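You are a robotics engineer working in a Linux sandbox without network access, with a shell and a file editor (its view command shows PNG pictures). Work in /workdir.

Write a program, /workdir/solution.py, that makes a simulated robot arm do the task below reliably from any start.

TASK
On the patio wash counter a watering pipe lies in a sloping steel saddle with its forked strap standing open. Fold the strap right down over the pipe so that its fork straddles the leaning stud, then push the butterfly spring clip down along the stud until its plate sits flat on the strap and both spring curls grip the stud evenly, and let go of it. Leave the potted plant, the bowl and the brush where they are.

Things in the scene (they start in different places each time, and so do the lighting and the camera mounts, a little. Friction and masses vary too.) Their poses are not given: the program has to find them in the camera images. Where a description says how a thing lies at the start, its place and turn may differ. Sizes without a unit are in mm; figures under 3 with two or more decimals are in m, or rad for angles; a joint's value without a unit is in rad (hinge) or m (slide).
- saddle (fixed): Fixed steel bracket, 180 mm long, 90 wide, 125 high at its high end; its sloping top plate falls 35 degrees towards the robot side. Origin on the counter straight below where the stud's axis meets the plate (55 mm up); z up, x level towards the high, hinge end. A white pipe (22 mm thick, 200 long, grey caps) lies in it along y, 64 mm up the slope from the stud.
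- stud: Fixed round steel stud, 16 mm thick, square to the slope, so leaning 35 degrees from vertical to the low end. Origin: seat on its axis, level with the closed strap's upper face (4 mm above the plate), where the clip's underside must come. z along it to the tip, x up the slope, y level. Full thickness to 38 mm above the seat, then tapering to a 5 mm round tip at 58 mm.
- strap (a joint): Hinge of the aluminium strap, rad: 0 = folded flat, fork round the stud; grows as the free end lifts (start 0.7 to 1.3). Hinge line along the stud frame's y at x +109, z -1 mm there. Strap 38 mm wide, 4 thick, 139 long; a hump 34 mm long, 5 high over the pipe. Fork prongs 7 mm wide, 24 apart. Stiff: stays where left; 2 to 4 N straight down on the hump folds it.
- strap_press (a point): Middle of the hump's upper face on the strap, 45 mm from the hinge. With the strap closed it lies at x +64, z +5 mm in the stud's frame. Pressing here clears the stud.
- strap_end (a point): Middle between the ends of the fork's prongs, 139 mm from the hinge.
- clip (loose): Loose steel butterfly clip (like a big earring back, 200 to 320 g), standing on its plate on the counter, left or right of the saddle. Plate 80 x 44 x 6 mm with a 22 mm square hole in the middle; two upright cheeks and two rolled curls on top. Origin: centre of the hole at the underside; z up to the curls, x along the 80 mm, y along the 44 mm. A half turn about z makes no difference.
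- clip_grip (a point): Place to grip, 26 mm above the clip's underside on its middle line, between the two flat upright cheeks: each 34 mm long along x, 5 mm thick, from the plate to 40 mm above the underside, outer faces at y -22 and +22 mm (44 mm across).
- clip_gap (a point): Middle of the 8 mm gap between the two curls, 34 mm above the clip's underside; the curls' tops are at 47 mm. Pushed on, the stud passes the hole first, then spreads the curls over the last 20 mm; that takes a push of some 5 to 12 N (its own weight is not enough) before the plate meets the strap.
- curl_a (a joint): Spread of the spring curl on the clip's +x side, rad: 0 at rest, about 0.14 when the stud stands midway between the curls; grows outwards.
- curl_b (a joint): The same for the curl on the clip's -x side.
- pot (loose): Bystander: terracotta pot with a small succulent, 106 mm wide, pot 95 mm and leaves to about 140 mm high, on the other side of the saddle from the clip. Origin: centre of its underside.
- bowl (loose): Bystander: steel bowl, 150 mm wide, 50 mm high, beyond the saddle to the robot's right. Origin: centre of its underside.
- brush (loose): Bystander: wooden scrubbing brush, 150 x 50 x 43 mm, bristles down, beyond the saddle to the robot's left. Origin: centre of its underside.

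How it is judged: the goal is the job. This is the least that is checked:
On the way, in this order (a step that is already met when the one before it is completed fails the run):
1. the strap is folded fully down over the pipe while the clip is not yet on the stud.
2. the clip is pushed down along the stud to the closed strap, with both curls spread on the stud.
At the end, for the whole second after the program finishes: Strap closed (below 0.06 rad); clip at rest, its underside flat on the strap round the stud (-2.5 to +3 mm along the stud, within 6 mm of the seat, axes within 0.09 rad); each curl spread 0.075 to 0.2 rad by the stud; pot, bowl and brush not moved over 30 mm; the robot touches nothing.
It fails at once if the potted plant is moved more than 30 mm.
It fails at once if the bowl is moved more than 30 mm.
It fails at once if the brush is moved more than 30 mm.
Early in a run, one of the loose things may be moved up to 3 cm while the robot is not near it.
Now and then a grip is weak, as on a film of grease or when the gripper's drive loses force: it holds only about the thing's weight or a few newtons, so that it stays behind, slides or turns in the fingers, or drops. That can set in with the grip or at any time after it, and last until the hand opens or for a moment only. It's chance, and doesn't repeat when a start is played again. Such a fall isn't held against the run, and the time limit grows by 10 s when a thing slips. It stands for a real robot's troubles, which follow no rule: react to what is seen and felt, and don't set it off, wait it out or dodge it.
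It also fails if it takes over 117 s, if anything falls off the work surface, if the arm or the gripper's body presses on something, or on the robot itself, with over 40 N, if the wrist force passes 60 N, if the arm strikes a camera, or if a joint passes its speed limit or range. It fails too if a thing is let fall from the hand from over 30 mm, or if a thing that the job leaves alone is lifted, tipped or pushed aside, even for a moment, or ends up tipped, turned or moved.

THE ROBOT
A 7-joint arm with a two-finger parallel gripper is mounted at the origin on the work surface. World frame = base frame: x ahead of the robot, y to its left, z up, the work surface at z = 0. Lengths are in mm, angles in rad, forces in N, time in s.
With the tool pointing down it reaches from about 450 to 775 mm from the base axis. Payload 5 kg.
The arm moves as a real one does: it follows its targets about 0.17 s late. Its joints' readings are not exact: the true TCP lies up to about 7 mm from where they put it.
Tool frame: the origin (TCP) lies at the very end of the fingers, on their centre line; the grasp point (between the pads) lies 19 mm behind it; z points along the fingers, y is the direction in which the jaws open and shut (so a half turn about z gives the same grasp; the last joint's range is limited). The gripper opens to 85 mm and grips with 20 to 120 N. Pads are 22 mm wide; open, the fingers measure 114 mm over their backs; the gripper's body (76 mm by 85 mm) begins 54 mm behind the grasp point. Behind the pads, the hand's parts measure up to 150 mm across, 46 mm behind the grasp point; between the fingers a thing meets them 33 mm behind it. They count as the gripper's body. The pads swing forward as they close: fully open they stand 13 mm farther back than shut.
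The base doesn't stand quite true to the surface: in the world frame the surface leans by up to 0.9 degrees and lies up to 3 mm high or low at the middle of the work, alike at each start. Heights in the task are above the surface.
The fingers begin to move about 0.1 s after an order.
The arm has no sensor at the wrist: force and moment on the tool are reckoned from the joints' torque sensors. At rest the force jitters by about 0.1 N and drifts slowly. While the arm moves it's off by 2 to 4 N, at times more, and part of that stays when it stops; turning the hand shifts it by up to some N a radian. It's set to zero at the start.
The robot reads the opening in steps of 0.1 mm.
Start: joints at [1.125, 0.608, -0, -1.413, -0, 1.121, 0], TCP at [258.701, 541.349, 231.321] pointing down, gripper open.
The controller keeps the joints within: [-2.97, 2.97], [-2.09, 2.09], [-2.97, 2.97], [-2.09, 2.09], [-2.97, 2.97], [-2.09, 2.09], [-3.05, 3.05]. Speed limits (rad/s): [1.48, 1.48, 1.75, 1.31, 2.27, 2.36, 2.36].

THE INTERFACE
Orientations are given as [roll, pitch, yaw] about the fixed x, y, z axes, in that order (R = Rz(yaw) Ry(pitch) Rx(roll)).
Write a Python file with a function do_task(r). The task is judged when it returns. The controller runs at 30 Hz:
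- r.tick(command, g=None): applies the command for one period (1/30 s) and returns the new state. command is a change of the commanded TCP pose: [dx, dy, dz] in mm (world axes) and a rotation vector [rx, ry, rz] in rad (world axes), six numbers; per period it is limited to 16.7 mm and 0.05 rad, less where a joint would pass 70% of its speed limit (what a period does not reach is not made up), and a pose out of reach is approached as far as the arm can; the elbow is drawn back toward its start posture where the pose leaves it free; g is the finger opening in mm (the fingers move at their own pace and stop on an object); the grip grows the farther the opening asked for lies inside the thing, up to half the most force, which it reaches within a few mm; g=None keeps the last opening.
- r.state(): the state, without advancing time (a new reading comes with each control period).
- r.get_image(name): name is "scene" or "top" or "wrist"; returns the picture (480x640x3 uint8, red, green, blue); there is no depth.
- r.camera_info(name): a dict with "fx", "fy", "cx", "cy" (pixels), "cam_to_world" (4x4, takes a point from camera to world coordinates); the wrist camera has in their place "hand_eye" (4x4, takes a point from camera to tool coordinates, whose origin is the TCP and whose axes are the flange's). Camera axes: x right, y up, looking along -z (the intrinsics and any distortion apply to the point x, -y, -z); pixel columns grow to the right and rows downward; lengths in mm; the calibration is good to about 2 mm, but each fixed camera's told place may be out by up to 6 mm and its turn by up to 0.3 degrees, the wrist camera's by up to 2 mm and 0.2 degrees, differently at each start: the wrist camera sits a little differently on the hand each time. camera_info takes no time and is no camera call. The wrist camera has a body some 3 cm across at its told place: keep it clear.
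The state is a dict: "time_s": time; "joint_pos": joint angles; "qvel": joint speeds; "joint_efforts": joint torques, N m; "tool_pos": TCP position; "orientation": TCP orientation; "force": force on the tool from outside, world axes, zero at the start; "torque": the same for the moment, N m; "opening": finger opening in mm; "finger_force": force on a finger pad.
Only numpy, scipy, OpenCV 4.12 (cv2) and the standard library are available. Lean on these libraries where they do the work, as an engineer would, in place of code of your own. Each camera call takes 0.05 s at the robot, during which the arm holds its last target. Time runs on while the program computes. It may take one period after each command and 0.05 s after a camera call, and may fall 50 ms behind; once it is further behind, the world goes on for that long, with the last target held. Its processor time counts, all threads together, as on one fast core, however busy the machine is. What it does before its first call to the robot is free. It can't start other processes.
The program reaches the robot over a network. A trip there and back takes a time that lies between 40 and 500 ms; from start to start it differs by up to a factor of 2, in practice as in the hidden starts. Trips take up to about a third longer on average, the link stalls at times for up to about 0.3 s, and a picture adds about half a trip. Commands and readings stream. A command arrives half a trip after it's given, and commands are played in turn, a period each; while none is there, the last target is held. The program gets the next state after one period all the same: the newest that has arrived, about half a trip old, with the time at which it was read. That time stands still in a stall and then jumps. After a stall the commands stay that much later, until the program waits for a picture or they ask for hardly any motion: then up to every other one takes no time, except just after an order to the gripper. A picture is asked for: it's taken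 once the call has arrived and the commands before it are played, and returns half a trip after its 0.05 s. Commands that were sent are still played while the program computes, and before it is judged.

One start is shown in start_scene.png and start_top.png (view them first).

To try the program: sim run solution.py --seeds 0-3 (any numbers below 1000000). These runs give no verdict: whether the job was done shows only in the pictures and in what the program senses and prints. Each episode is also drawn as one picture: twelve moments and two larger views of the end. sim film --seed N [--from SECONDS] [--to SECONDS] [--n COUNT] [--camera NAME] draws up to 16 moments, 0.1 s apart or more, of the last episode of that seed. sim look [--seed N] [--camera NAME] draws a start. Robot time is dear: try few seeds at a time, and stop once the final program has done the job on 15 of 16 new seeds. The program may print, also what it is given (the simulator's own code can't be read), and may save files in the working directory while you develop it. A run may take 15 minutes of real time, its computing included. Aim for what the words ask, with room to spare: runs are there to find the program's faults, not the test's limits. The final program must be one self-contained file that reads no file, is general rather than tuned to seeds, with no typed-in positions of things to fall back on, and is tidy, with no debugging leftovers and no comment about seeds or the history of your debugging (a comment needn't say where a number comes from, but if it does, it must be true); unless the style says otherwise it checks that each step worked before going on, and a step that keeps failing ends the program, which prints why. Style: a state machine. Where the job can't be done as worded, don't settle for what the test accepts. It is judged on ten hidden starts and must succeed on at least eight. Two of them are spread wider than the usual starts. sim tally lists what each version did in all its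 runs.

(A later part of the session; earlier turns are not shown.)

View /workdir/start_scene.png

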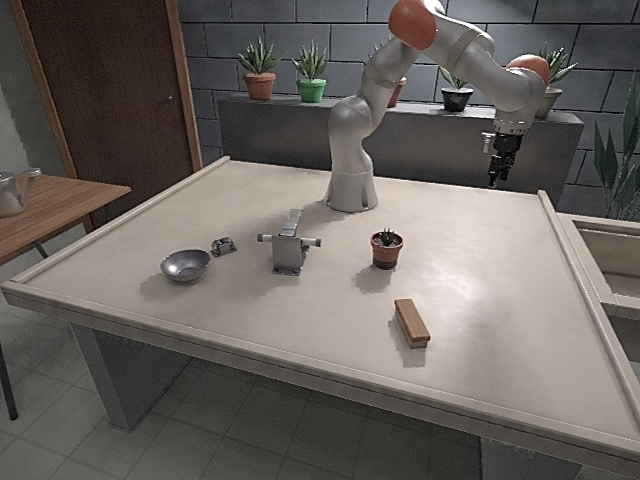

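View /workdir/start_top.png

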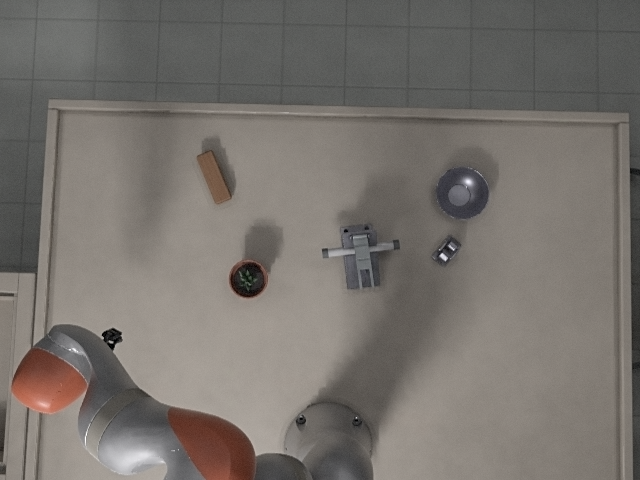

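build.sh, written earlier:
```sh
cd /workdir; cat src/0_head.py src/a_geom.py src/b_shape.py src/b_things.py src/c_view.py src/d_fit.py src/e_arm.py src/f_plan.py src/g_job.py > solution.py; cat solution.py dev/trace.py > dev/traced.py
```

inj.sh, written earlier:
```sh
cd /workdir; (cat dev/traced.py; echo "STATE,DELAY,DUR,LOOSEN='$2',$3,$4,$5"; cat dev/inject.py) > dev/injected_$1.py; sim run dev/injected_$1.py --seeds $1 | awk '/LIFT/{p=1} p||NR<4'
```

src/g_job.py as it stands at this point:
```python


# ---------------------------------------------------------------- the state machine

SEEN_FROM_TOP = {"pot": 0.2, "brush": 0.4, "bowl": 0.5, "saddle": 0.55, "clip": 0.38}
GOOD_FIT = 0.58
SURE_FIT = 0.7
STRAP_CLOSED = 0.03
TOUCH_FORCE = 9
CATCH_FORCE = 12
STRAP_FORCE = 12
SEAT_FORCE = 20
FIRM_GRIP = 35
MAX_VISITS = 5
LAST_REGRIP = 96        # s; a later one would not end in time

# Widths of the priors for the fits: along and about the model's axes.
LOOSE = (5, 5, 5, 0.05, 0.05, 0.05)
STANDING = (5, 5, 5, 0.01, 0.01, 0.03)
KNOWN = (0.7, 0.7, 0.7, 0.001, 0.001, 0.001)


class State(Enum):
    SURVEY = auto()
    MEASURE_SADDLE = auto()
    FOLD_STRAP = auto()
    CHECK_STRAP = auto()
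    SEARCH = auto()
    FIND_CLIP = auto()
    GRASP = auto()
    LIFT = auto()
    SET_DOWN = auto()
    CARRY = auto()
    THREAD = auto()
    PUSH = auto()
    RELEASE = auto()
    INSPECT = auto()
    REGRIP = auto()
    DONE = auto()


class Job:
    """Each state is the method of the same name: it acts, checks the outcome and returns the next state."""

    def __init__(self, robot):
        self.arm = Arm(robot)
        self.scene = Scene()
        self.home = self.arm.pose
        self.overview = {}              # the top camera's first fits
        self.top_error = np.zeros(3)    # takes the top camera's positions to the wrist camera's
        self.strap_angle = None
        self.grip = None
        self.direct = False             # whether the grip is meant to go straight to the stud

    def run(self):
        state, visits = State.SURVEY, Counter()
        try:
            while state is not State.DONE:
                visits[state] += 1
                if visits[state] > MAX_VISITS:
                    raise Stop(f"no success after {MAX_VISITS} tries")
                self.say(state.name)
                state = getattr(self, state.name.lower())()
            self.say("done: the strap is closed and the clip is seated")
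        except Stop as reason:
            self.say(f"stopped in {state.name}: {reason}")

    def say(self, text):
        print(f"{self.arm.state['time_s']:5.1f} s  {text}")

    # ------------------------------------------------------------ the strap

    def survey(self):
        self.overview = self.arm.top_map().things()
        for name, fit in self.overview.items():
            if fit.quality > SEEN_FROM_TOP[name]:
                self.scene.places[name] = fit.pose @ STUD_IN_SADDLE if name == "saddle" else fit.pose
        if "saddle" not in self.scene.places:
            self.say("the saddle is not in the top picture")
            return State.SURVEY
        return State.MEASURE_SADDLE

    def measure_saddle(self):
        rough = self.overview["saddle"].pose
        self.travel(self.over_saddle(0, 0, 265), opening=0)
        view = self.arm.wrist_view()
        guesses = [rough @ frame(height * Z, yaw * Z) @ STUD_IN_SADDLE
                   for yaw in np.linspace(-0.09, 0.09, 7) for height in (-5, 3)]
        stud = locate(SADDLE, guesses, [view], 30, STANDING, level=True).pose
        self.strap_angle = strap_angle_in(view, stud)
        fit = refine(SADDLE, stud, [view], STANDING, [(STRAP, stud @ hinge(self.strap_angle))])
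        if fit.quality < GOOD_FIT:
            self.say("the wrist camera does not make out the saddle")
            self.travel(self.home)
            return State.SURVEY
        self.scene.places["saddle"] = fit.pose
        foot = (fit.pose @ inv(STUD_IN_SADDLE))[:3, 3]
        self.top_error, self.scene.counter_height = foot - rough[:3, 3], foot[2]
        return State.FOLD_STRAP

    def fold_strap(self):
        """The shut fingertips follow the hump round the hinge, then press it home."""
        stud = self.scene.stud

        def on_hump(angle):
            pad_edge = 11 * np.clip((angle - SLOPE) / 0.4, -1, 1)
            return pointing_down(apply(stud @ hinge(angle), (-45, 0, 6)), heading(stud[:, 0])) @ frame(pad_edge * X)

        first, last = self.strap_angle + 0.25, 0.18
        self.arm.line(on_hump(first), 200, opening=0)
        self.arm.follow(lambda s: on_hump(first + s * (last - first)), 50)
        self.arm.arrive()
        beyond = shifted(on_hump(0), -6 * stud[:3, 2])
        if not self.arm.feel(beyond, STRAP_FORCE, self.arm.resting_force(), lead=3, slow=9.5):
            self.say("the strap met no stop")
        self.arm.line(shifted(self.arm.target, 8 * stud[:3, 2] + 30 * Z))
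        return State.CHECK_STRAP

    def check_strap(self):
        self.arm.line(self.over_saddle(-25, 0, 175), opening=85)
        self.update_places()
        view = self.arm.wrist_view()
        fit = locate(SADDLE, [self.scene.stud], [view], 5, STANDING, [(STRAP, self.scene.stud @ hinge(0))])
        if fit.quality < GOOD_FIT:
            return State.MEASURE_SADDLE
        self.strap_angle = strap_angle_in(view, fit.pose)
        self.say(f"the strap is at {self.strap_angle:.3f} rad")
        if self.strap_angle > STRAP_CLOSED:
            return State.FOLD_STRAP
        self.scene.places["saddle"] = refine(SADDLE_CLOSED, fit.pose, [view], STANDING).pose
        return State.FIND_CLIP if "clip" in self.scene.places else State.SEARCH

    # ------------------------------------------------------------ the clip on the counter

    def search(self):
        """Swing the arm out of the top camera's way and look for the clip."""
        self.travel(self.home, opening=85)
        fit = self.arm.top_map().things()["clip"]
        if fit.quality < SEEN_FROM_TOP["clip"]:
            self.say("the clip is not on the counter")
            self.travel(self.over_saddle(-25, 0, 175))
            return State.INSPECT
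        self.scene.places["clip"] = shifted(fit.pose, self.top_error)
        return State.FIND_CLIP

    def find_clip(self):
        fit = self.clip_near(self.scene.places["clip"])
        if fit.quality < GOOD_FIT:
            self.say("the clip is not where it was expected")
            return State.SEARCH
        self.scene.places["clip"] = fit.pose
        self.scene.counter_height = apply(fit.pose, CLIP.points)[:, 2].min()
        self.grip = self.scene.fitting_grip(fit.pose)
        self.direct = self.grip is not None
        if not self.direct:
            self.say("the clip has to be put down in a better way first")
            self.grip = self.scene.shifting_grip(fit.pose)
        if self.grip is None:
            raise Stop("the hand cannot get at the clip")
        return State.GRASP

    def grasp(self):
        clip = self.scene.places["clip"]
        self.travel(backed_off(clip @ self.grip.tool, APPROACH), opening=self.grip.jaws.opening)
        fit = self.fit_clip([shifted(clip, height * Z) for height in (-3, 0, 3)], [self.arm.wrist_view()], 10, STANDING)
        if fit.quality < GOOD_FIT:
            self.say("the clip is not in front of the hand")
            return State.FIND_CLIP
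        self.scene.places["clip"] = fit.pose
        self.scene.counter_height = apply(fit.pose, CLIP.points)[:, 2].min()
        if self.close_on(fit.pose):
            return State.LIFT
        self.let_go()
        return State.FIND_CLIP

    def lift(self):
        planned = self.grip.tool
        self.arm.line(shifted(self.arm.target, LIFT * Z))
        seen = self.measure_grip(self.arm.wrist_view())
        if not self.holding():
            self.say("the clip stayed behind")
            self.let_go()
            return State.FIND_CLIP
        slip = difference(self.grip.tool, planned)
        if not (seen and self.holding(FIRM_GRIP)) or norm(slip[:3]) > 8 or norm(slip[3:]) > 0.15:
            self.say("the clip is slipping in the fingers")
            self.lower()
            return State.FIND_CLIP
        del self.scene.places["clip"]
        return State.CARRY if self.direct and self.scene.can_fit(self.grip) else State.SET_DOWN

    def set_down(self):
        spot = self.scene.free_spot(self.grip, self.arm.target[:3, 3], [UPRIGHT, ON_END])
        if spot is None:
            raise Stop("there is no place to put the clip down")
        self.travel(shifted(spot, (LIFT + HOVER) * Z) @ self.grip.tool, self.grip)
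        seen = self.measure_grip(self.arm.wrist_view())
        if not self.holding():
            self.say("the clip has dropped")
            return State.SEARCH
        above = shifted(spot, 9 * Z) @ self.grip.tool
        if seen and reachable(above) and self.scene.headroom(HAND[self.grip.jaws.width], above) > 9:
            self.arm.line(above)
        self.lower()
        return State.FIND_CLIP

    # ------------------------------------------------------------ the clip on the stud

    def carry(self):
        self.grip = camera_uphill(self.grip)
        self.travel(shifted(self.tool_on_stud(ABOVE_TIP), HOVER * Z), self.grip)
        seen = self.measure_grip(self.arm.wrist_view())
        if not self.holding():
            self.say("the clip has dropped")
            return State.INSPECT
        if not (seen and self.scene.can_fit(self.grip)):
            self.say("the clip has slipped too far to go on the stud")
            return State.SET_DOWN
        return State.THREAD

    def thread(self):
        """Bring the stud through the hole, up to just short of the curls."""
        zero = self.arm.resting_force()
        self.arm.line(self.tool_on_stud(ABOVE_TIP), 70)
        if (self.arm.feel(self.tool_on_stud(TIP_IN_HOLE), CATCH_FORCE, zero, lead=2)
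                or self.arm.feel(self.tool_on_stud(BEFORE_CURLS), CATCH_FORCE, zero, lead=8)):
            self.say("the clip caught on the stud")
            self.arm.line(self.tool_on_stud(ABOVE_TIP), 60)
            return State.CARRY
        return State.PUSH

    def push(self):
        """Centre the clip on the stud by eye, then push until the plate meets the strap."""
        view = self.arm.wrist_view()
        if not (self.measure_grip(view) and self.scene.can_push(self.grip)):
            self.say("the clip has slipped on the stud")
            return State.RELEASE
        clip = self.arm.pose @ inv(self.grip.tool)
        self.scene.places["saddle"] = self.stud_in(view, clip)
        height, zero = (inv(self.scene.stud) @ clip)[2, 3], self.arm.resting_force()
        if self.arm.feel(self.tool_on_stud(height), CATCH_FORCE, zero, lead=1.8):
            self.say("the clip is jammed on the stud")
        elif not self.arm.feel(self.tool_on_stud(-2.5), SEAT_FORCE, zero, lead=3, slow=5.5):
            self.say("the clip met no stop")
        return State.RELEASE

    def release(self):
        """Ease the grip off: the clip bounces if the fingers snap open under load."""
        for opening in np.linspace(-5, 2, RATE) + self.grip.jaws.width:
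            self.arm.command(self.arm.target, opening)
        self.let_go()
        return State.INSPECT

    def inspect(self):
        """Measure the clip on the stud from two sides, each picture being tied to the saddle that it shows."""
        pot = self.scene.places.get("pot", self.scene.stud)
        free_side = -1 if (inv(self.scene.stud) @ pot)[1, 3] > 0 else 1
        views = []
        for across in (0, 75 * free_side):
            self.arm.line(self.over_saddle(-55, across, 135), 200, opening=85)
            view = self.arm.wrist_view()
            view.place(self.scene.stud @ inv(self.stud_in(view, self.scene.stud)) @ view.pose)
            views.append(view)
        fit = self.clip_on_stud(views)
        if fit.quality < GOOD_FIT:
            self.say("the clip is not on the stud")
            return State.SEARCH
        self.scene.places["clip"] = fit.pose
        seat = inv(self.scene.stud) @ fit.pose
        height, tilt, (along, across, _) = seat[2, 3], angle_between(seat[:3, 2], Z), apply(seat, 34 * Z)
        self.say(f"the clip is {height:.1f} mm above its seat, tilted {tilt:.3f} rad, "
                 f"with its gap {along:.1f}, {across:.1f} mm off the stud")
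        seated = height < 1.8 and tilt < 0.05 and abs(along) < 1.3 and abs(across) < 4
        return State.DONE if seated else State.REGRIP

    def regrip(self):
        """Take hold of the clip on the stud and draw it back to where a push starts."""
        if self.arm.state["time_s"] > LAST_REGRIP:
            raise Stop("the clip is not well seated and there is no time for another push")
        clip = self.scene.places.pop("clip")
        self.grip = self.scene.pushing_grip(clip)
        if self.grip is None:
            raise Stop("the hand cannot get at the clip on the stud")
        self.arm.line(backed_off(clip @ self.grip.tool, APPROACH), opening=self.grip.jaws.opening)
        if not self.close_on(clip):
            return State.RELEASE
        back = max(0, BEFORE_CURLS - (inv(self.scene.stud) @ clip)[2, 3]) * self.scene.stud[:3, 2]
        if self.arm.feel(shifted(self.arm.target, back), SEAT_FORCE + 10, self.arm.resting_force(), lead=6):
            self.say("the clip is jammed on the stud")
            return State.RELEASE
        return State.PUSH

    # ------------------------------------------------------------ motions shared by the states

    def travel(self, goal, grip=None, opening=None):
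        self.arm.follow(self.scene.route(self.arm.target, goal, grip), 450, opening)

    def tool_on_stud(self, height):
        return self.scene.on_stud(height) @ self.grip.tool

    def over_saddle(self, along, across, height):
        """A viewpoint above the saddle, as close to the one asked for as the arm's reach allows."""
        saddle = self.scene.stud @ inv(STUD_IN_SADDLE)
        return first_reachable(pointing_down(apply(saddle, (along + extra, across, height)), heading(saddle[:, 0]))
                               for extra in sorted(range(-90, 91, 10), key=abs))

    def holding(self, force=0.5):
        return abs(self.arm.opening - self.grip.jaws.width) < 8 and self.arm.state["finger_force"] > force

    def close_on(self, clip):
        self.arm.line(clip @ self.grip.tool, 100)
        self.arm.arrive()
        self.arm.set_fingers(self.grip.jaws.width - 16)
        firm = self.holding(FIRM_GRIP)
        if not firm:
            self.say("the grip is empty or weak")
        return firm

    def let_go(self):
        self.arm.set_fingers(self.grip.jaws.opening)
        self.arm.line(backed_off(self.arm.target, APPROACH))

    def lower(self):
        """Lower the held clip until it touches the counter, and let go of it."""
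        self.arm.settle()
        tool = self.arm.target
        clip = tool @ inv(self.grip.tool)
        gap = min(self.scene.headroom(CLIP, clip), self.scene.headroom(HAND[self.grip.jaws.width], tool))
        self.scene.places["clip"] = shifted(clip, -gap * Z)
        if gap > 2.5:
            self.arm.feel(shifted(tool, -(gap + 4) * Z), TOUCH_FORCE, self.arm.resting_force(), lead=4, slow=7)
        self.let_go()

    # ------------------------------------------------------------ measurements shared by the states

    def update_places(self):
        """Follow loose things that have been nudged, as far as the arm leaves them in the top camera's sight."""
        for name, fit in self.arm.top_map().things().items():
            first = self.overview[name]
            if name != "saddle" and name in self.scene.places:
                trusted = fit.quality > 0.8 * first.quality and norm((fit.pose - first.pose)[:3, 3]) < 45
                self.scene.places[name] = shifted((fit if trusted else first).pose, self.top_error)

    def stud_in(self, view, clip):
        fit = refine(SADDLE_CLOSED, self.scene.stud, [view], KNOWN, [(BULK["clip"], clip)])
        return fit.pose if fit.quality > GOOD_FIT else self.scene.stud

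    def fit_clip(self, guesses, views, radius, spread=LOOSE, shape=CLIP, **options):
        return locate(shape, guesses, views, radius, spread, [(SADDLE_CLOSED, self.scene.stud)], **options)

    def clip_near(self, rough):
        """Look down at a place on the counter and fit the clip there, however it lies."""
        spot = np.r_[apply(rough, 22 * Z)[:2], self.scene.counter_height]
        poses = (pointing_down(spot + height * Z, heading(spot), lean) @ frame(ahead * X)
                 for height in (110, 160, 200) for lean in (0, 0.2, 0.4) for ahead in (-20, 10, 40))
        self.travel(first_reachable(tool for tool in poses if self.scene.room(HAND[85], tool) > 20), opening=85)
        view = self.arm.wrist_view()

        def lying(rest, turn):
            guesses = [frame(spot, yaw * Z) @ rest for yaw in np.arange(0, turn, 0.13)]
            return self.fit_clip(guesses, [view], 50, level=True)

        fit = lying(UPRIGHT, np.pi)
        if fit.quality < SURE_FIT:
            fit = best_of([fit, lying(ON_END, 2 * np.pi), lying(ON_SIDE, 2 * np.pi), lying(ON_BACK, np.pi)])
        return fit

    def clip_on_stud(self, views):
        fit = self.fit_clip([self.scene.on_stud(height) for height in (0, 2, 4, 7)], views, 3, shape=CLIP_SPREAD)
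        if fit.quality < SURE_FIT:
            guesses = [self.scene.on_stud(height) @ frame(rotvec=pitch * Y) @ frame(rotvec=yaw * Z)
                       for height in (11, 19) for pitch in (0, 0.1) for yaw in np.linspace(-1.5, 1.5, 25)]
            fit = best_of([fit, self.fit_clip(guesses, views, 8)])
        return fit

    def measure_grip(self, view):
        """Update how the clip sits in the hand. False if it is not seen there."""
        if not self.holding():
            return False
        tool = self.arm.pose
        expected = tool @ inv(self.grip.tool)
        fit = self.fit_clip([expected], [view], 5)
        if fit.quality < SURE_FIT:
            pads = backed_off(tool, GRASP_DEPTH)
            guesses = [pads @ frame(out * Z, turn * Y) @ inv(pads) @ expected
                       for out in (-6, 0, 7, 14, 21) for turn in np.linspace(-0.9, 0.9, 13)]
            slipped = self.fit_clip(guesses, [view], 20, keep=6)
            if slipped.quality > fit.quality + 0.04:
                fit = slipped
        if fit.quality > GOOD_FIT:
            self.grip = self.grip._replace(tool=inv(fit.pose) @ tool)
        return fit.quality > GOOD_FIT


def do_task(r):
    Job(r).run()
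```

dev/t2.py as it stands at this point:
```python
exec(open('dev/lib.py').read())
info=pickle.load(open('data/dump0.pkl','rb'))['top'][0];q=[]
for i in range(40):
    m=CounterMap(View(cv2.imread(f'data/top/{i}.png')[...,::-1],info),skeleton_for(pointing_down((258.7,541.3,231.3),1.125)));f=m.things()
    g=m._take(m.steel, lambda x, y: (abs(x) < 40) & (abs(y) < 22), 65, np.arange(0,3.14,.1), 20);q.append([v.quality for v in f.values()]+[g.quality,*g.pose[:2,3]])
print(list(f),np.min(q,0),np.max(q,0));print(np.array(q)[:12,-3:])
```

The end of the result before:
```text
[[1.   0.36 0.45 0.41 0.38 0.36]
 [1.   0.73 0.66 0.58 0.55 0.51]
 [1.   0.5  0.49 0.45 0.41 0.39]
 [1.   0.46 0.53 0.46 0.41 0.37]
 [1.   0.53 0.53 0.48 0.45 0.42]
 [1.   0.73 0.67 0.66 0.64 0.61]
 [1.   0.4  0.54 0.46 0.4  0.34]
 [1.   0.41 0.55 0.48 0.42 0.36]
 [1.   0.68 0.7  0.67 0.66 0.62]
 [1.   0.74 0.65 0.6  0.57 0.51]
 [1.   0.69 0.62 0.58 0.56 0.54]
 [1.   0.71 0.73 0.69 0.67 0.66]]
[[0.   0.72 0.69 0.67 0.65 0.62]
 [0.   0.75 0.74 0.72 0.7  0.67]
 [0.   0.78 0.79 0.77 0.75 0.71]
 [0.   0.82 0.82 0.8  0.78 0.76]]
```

```bash
cd /workdir; sed -i 's/^GOOD_FIT = 0.58/GOOD_FIT = 0.55/' src/g_job.py; sh build.sh; (sim run dev/traced.py --seeds 7-8; sim run dev/traced.py --seeds 11) > out2.txt;  grep -E "seed|peaks|the |stopped|rec|Error|feel|line " out2.txt; sh dev/inj.sh 12 push 1.8 9 46 | awk '/PUSH/{p=1} p||NR<3'
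```

```text
seed 7: ran (58.73 s, 1.86 s of it while the program computed)
  peaks (forces smoothed over 0.04 s; joint_speed as a share of its limit): {'wrist_N': 34.18, 'joint_speed': 0.41}
           feel True left 4.42 slow 9.5 [-7.9   1.03 10.46] before 5.2 ff 7.1
     19.0 s  the strap is at 0.000 rad
           feel False left 1.00 slow 0.0 [1.25 1.1  1.05] before 2.7 ff 61.1
           feel False left 3.91 slow 0.0 [ 0.11 -0.62  1.48] before 3.1 ff 61.1
           feel False left 0.05 slow 0.0 [-0.02  0.05  0.  ] before 0.1 ff 61.1
           feel True left 3.75 slow 5.5 [-8.86  1.37 20.27] before 7.2 ff 63.9
     56.9 s  the clip is 0.8 mm above its seat, tilted 0.007 rad, with its gap -0.2, 0.1 mm off the stud
     56.9 s  done: the strap is closed and the clip is seated
    rec 83812
seed 8: ran (56.98 s, 3.0 s of it while the program computed)
  peaks (forces smoothed over 0.04 s; joint_speed as a share of its limit): {'wrist_N': 32.83, 'joint_speed': 0.49}
           feel True left 6.17 slow 9.5 [-7.17 -2.41 11.07] before 3.4 ff 7.5
     18.0 s  the strap is at 0.000 rad
           feel False left 1.01 slow 0.0 [ 0.38 -0.29  1.93] before 2.4 ff 61.1
           feel False left 3.63 slow 0.0 [-0.63  0.32  2.  ] before 3.8 ff 61.1
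           feel False left 0.30 slow 0.0 [ 0.03 -0.01 -0.01] before 0.1 ff 61.1
           feel True left 3.52 slow 5.5 [-11.3   -2.19  18.01] before 9.3 ff 63.5
     54.4 s  the clip is 0.3 mm above its seat, tilted 0.002 rad, with its gap -0.3, -0.2 mm off the stud
     54.4 s  done: the strap is closed and the clip is seated
    rec 31751
seed 7 drawn, picture: /workdir/pics/film_23_7.png
seed 8 drawn, picture: /workdir/pics/film_23_8.png
seed 11: ran (54.53 s, 2.43 s of it while the program computed)
  peaks (forces smoothed over 0.04 s; joint_speed as a share of its limit): {'wrist_N': 34.3, 'joint_speed': 0.46}
           feel True left 6.76 slow 9.5 [-5.08  2.37 11.99] before 4.1 ff 7.0
     16.5 s  the strap is at 0.000 rad
           feel False left 0.98 slow 0.0 [ 0.58 -1.26 -0.02] before 4.1 ff 61.1
           feel False left 3.77 slow 0.0 [ 0.74 -2.37 -1.79] before 3.1 ff 61.1
           feel False left 0.31 slow 0.0 [-0.03 -0.05  0.02] before 0.1 ff 61.1
           feel True left 3.36 slow 5.5 [-12.81   1.11  20.76] before 10.3 ff 64.1
     52.7 s  the clip is 0.2 mm above its seat, tilted 0.010 rad, with its gap -0.4, -0.1 mm off the stud
     52.7 s  done: the strap is closed and the clip is seated
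    rec 90317
seed 11 drawn, picture: /workdir/pics/film_24_11.png
seed 12: ran (89.28 s, 2.92 s of it while the program computed)
  peaks (forces smoothed over 0.04 s; joint_speed as a share of its limit): {'wrist_N': 28.4, 'joint_speed': 0.51}
     44.4 s  PUSH
           8 CLIP [580.95 113.92  78.04   0.22 -35.3  -14.62] q 0.76
           8 SADDLE_CLOSED [594.34 110.16  57.24   0.43 -35.08 -14.53] q 0.73
           feel False left 0.76 slow 0.0 [-0.02 -0.01  0.06] before 0.1 ff 62.8
           feel False left 0.48 slow 5.5 [-1.31  0.17  3.39] before 8.0 ff 0.0
     56.1 s  the clip met no stop
     56.1 s  RELEASE
     58.7 s  INSPECT
           9 SADDLE_CLOSED [594.56 110.08  57.3    0.42 -35.08 -14.54] q 0.76
           10 SADDLE_CLOSED [594.93 109.66  57.82   0.45 -35.09 -14.54] q 0.83
           9 CLIP_SPREAD [589.81 112.29  59.89   1.64 -33.6  -15.33] q 0.45
           9 CLIP [580.97 113.91  72.23   0.72 -29.43 -15.11] q 0.75
     63.4 s  the clip is 20.2 mm above its seat, tilted 0.099 rad, with its gap 0.6, 0.4 mm off the stud
     63.4 s  REGRIP
           feel False left 3.07 slow 0.0 [ 2.27 -1.39 -4.67] before 5.4 ff 65.3
     69.3 s  PUSH
           11 CLIP [579.15 115.96  75.78   1.32 -30.19 -16.04] q 0.79
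           11 SADDLE_CLOSED [594.39 109.94  57.16   0.47 -35.09 -14.53] q 0.74
           feel False left 0.57 slow 0.0 [-2.2   0.21 -1.93] before 3.1 ff 65.1
           feel True left 3.75 slow 5.5 [-14.99   2.68  15.96] before 10.9 ff 67.5
     80.2 s  RELEASE
     82.8 s  INSPECT
           12 SADDLE_CLOSED [594.57 110.14  56.96   0.46 -35.08 -14.55] q 0.78
           13 SADDLE_CLOSED [594.93 109.76  57.78   0.48 -35.09 -14.57] q 0.83
           12 CLIP_SPREAD [594.12 110.02  57.89   0.41 -35.55 -14.54] q 0.74
     87.4 s  the clip is 0.8 mm above its seat, tilted 0.008 rad, with its gap -0.1, 0.1 mm off the stud
     87.4 s  done: the strap is closed and the clip is seated
    rec 39735
seed 12 drawn, picture: /workdir/pics/film_25_12.png
1 run
```

```bash
cd /workdir; sed -i 's/^SEAT_FORCE = 20/SEAT_FORCE = 18/; s/lead=3, slow=5.5/lead=3.5, slow=5.8/' src/g_job.py; sh build.sh; cat > dev/tip.py <<'E'
_fc=Job.find_clip;_n=[0]
def _f(self):
    s=_fc(self);_n[0]+=1
    if _n[0]==1:
        clip=self.scene.places['clip'];self.direct=False
        self.grip=next(g for g in SHIFTING_GRIPS if self.scene.can_grasp(clip,g) and self.scene.free_spot(g,clip[:3,3],0) is not None)
    return s
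Job.find_clip=_f
_fs=Scene.free_spot;_go=Scene._can_go_on
Scene.free_spot=lambda self,g,near,rests:_fs(self,g,near,[REST] if _n[0]==1 else rests)
Scene._can_go_on=lambda self,c,r:_n[0]==1 or _go(self,c,r)
E
for a in "13 ON_SIDE" "14 ON_END"; do set -- $a; (cat dev/traced.py; echo "REST=$2"; cat dev/tip.py) > dev/tipped_$1.py; sim run dev/tipped_$1.py --seeds $1 | awk '/FIND_CLIP/{p=1} p||NR<3' | cut -c1-120; done
cat > dev/mc2.py <<'E'
exec(open('dev/lib.py').read())
rng=np.random.default_rng(1);U=rng.uniform;res=Counter();tm=0
for i in range(300):
    sc=Scene();S=frame((U(470,650),U(-140,140),0),U(-.45,.45)*Z);sg=rng.choice([-1,1]);name=['UPRIGHT','ON_END','ON_SIDE','ON_BACK'][i%4]
    sc.places['saddle']=S@STUD_IN_SADDLE;ok=True
    for k,P,gap in (('pot',frame((U(430,540),-sg*U(220,320),0)),25),('bowl',frame((U(660,760),U(-360,-260),0)),10),('brush',frame((U(660,760),U(240,340),0),U(0,3.14)*Z),10),('clip',S@frame((U(-220,0),sg*U(-40,200),0),U(0,6.28)*Z)@globals()[name],3)):
        if sc.room(BULK[k],P,())<gap:ok=False
        sc.places[k]=P
    C=sc.places['clip']
    if not ok: continue
    k=name
    try:
      for it in range(4):
        t=time.time();g=sc.fitting_grip(C)
        if g: break
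        h=sc.shifting_grip(C);tm=max(tm,time.time()-t)
        if h is None: raise Stop('nogrip')
        D=sc.free_spot(h,C[:3,3],[UPRIGHT,ON_END]);k+='>'
        sc.route(shifted(C@h.tool,LIFT*Z),shifted(D@h.tool,40*Z),h);C=D
    except Stop as e: k+=str(e)
    res[k]+=1
print(sorted(res.items()),tm)
E
python3 dev/mc2.py
```

```text
seed 13: stopped at 117.01 s: out of time (117.01 s, 6.02 s of it while the program computed)
  peaks (forces smoothed over 0.04 s; joint_speed as a share of its limit): {'wrist_N': 28.09, 'joint_speed': 0.51}
     18.9 s  FIND_CLIP
           4 CLIP [493.16 371.53  -4.45   0.15  -0.16  87.68] q 0.75
     22.4 s  GRASP
           5 CLIP [490.36 370.28  -6.04   0.71   0.03  87.85] q 0.75
     31.2 s  LIFT
           6 CLIP [491.57 369.63  11.57   0.16   0.18  87.55] q 0.67
           6 CLIP [491.68 369.64  11.55   0.05   0.18  87.58] q 0.68
     33.4 s  SET_DOWN
           7 CLIP [ 474.91  333.47   55.52   90.58    0.31 -142.68] q 0.65
           7 CLIP [ 474.91  333.47   55.52   90.58    0.31 -142.68] q 0.65
           feel True left 4.37 slow 7.0 [ 0.6  -1.91 10.03] before 1.8 ff 69.4
     48.7 s  FIND_CLIP
           8 CLIP [471.93 356.34 -13.4   -2.84   1.79  44.09] q 0.35
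           8 CLIP [ 440.96  339.11   31.41  179.91   82.01 -143.02] q 0.50
           8 CLIP [ 475.37  335.94   17.8    90.11    0.65 -143.14] q 0.76
           8 CLIP [ 468.02  357.3    35.88 -179.12    2.25 -142.59] q 0.47
     53.4 s  the clip has to be put down in a better way first
     53.4 s  GRASP
           9 CLIP [ 474.17  334.73   14.98   89.7     0.18 -143.15] q 0.74
     62.7 s  LIFT
           10 CLIP [ 475.04  334.25   32.8    89.91    0.29 -142.89] q 0.64
           10 CLIP [ 475.04  334.25   32.8    89.91    0.29 -142.89] q 0.64
     64.9 s  SET_DOWN
           11 CLIP [461.68 351.19  32.65  -0.4    0.02  -7.49] q 0.67
           11 CLIP [461.67 350.78  32.56  -0.74   0.    -7.49] q 0.70
           feel True left 6.32 slow 7.0 [ 0.36 -0.59  9.03] before 2.1 ff 69.2
     77.1 s  FIND_CLIP
           12 CLIP [463.47 354.58  -2.75  -0.07  -0.1  172.41] q 0.81
     81.1 s  GRASP
           13 CLIP [459.38 354.18  -4.22   0.12  -0.33 172.21] q 0.82
     89.4 s  LIFT
           14 CLIP [460.25 353.58  13.13  -0.09  -0.42 172.28] q 0.84
     91.6 s  CARRY
           15 CLIP [478.05  75.16 129.31  -0.37 -35.45 -10.37] q 0.77
     97.8 s  THREAD
           feel False left 1.01 slow 0.0 [-2.81  1.07  0.07] before 3.3 ff 61.2
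           feel False left 3.96 slow 0.0 [ 1.18  0.99 -0.21] before 3.5 ff 61.2
    104.6 s  PUSH
           16 CLIP [498.66  71.38  77.7   -0.02 -35.49 -10.54] q 0.79
           16 SADDLE_CLOSED [512.51  68.46  57.08  -0.01 -35.48 -10.55] q 0.72
           feel False left 0.50 slow 0.0 [ 0.   -0.05  0.05] before 0.1 ff 61.2
           feel True left 3.20 slow 5.8 [-6.87  0.66 17.74] before 8.9 ff 63.2
    114.1 s  RELEASE
    116.7 s  INSPECT
    rec 10473
seed 13 drawn, picture: /workdir/pics/film_26_13.png
1 run
seed 14: stopped at 20.18 s: the program stopped with an error, or used up its computing time (20.18 s, 0.91 s of it whi
  peaks (forces smoothed over 0.04 s; joint_speed as a share of its limit): {'wrist_N': 22.08, 'joint_speed': 0.4}
     17.6 s  FIND_CLIP
           4 CLIP [ 595.33 -187.11    1.66   -0.14   -0.25  159.75] q 0.79
    rec 19390
seed 14 drawn, picture: /workdir/pics/film_27_14.png
1 run
[('ON_BACKnogrip', 54), ('ON_END', 2), ('ON_END>', 29), ('ON_END>>', 12), ('ON_END>>>>', 1), ('ON_ENDnogrip', 15), ('ON_SIDE>', 21), ('ON_SIDEnogrip', 31), ('UPRIGHT', 43), ('UPRIGHT>', 10), ('UPRIGHTnogrip', 2)] 0.08094358444213867
```

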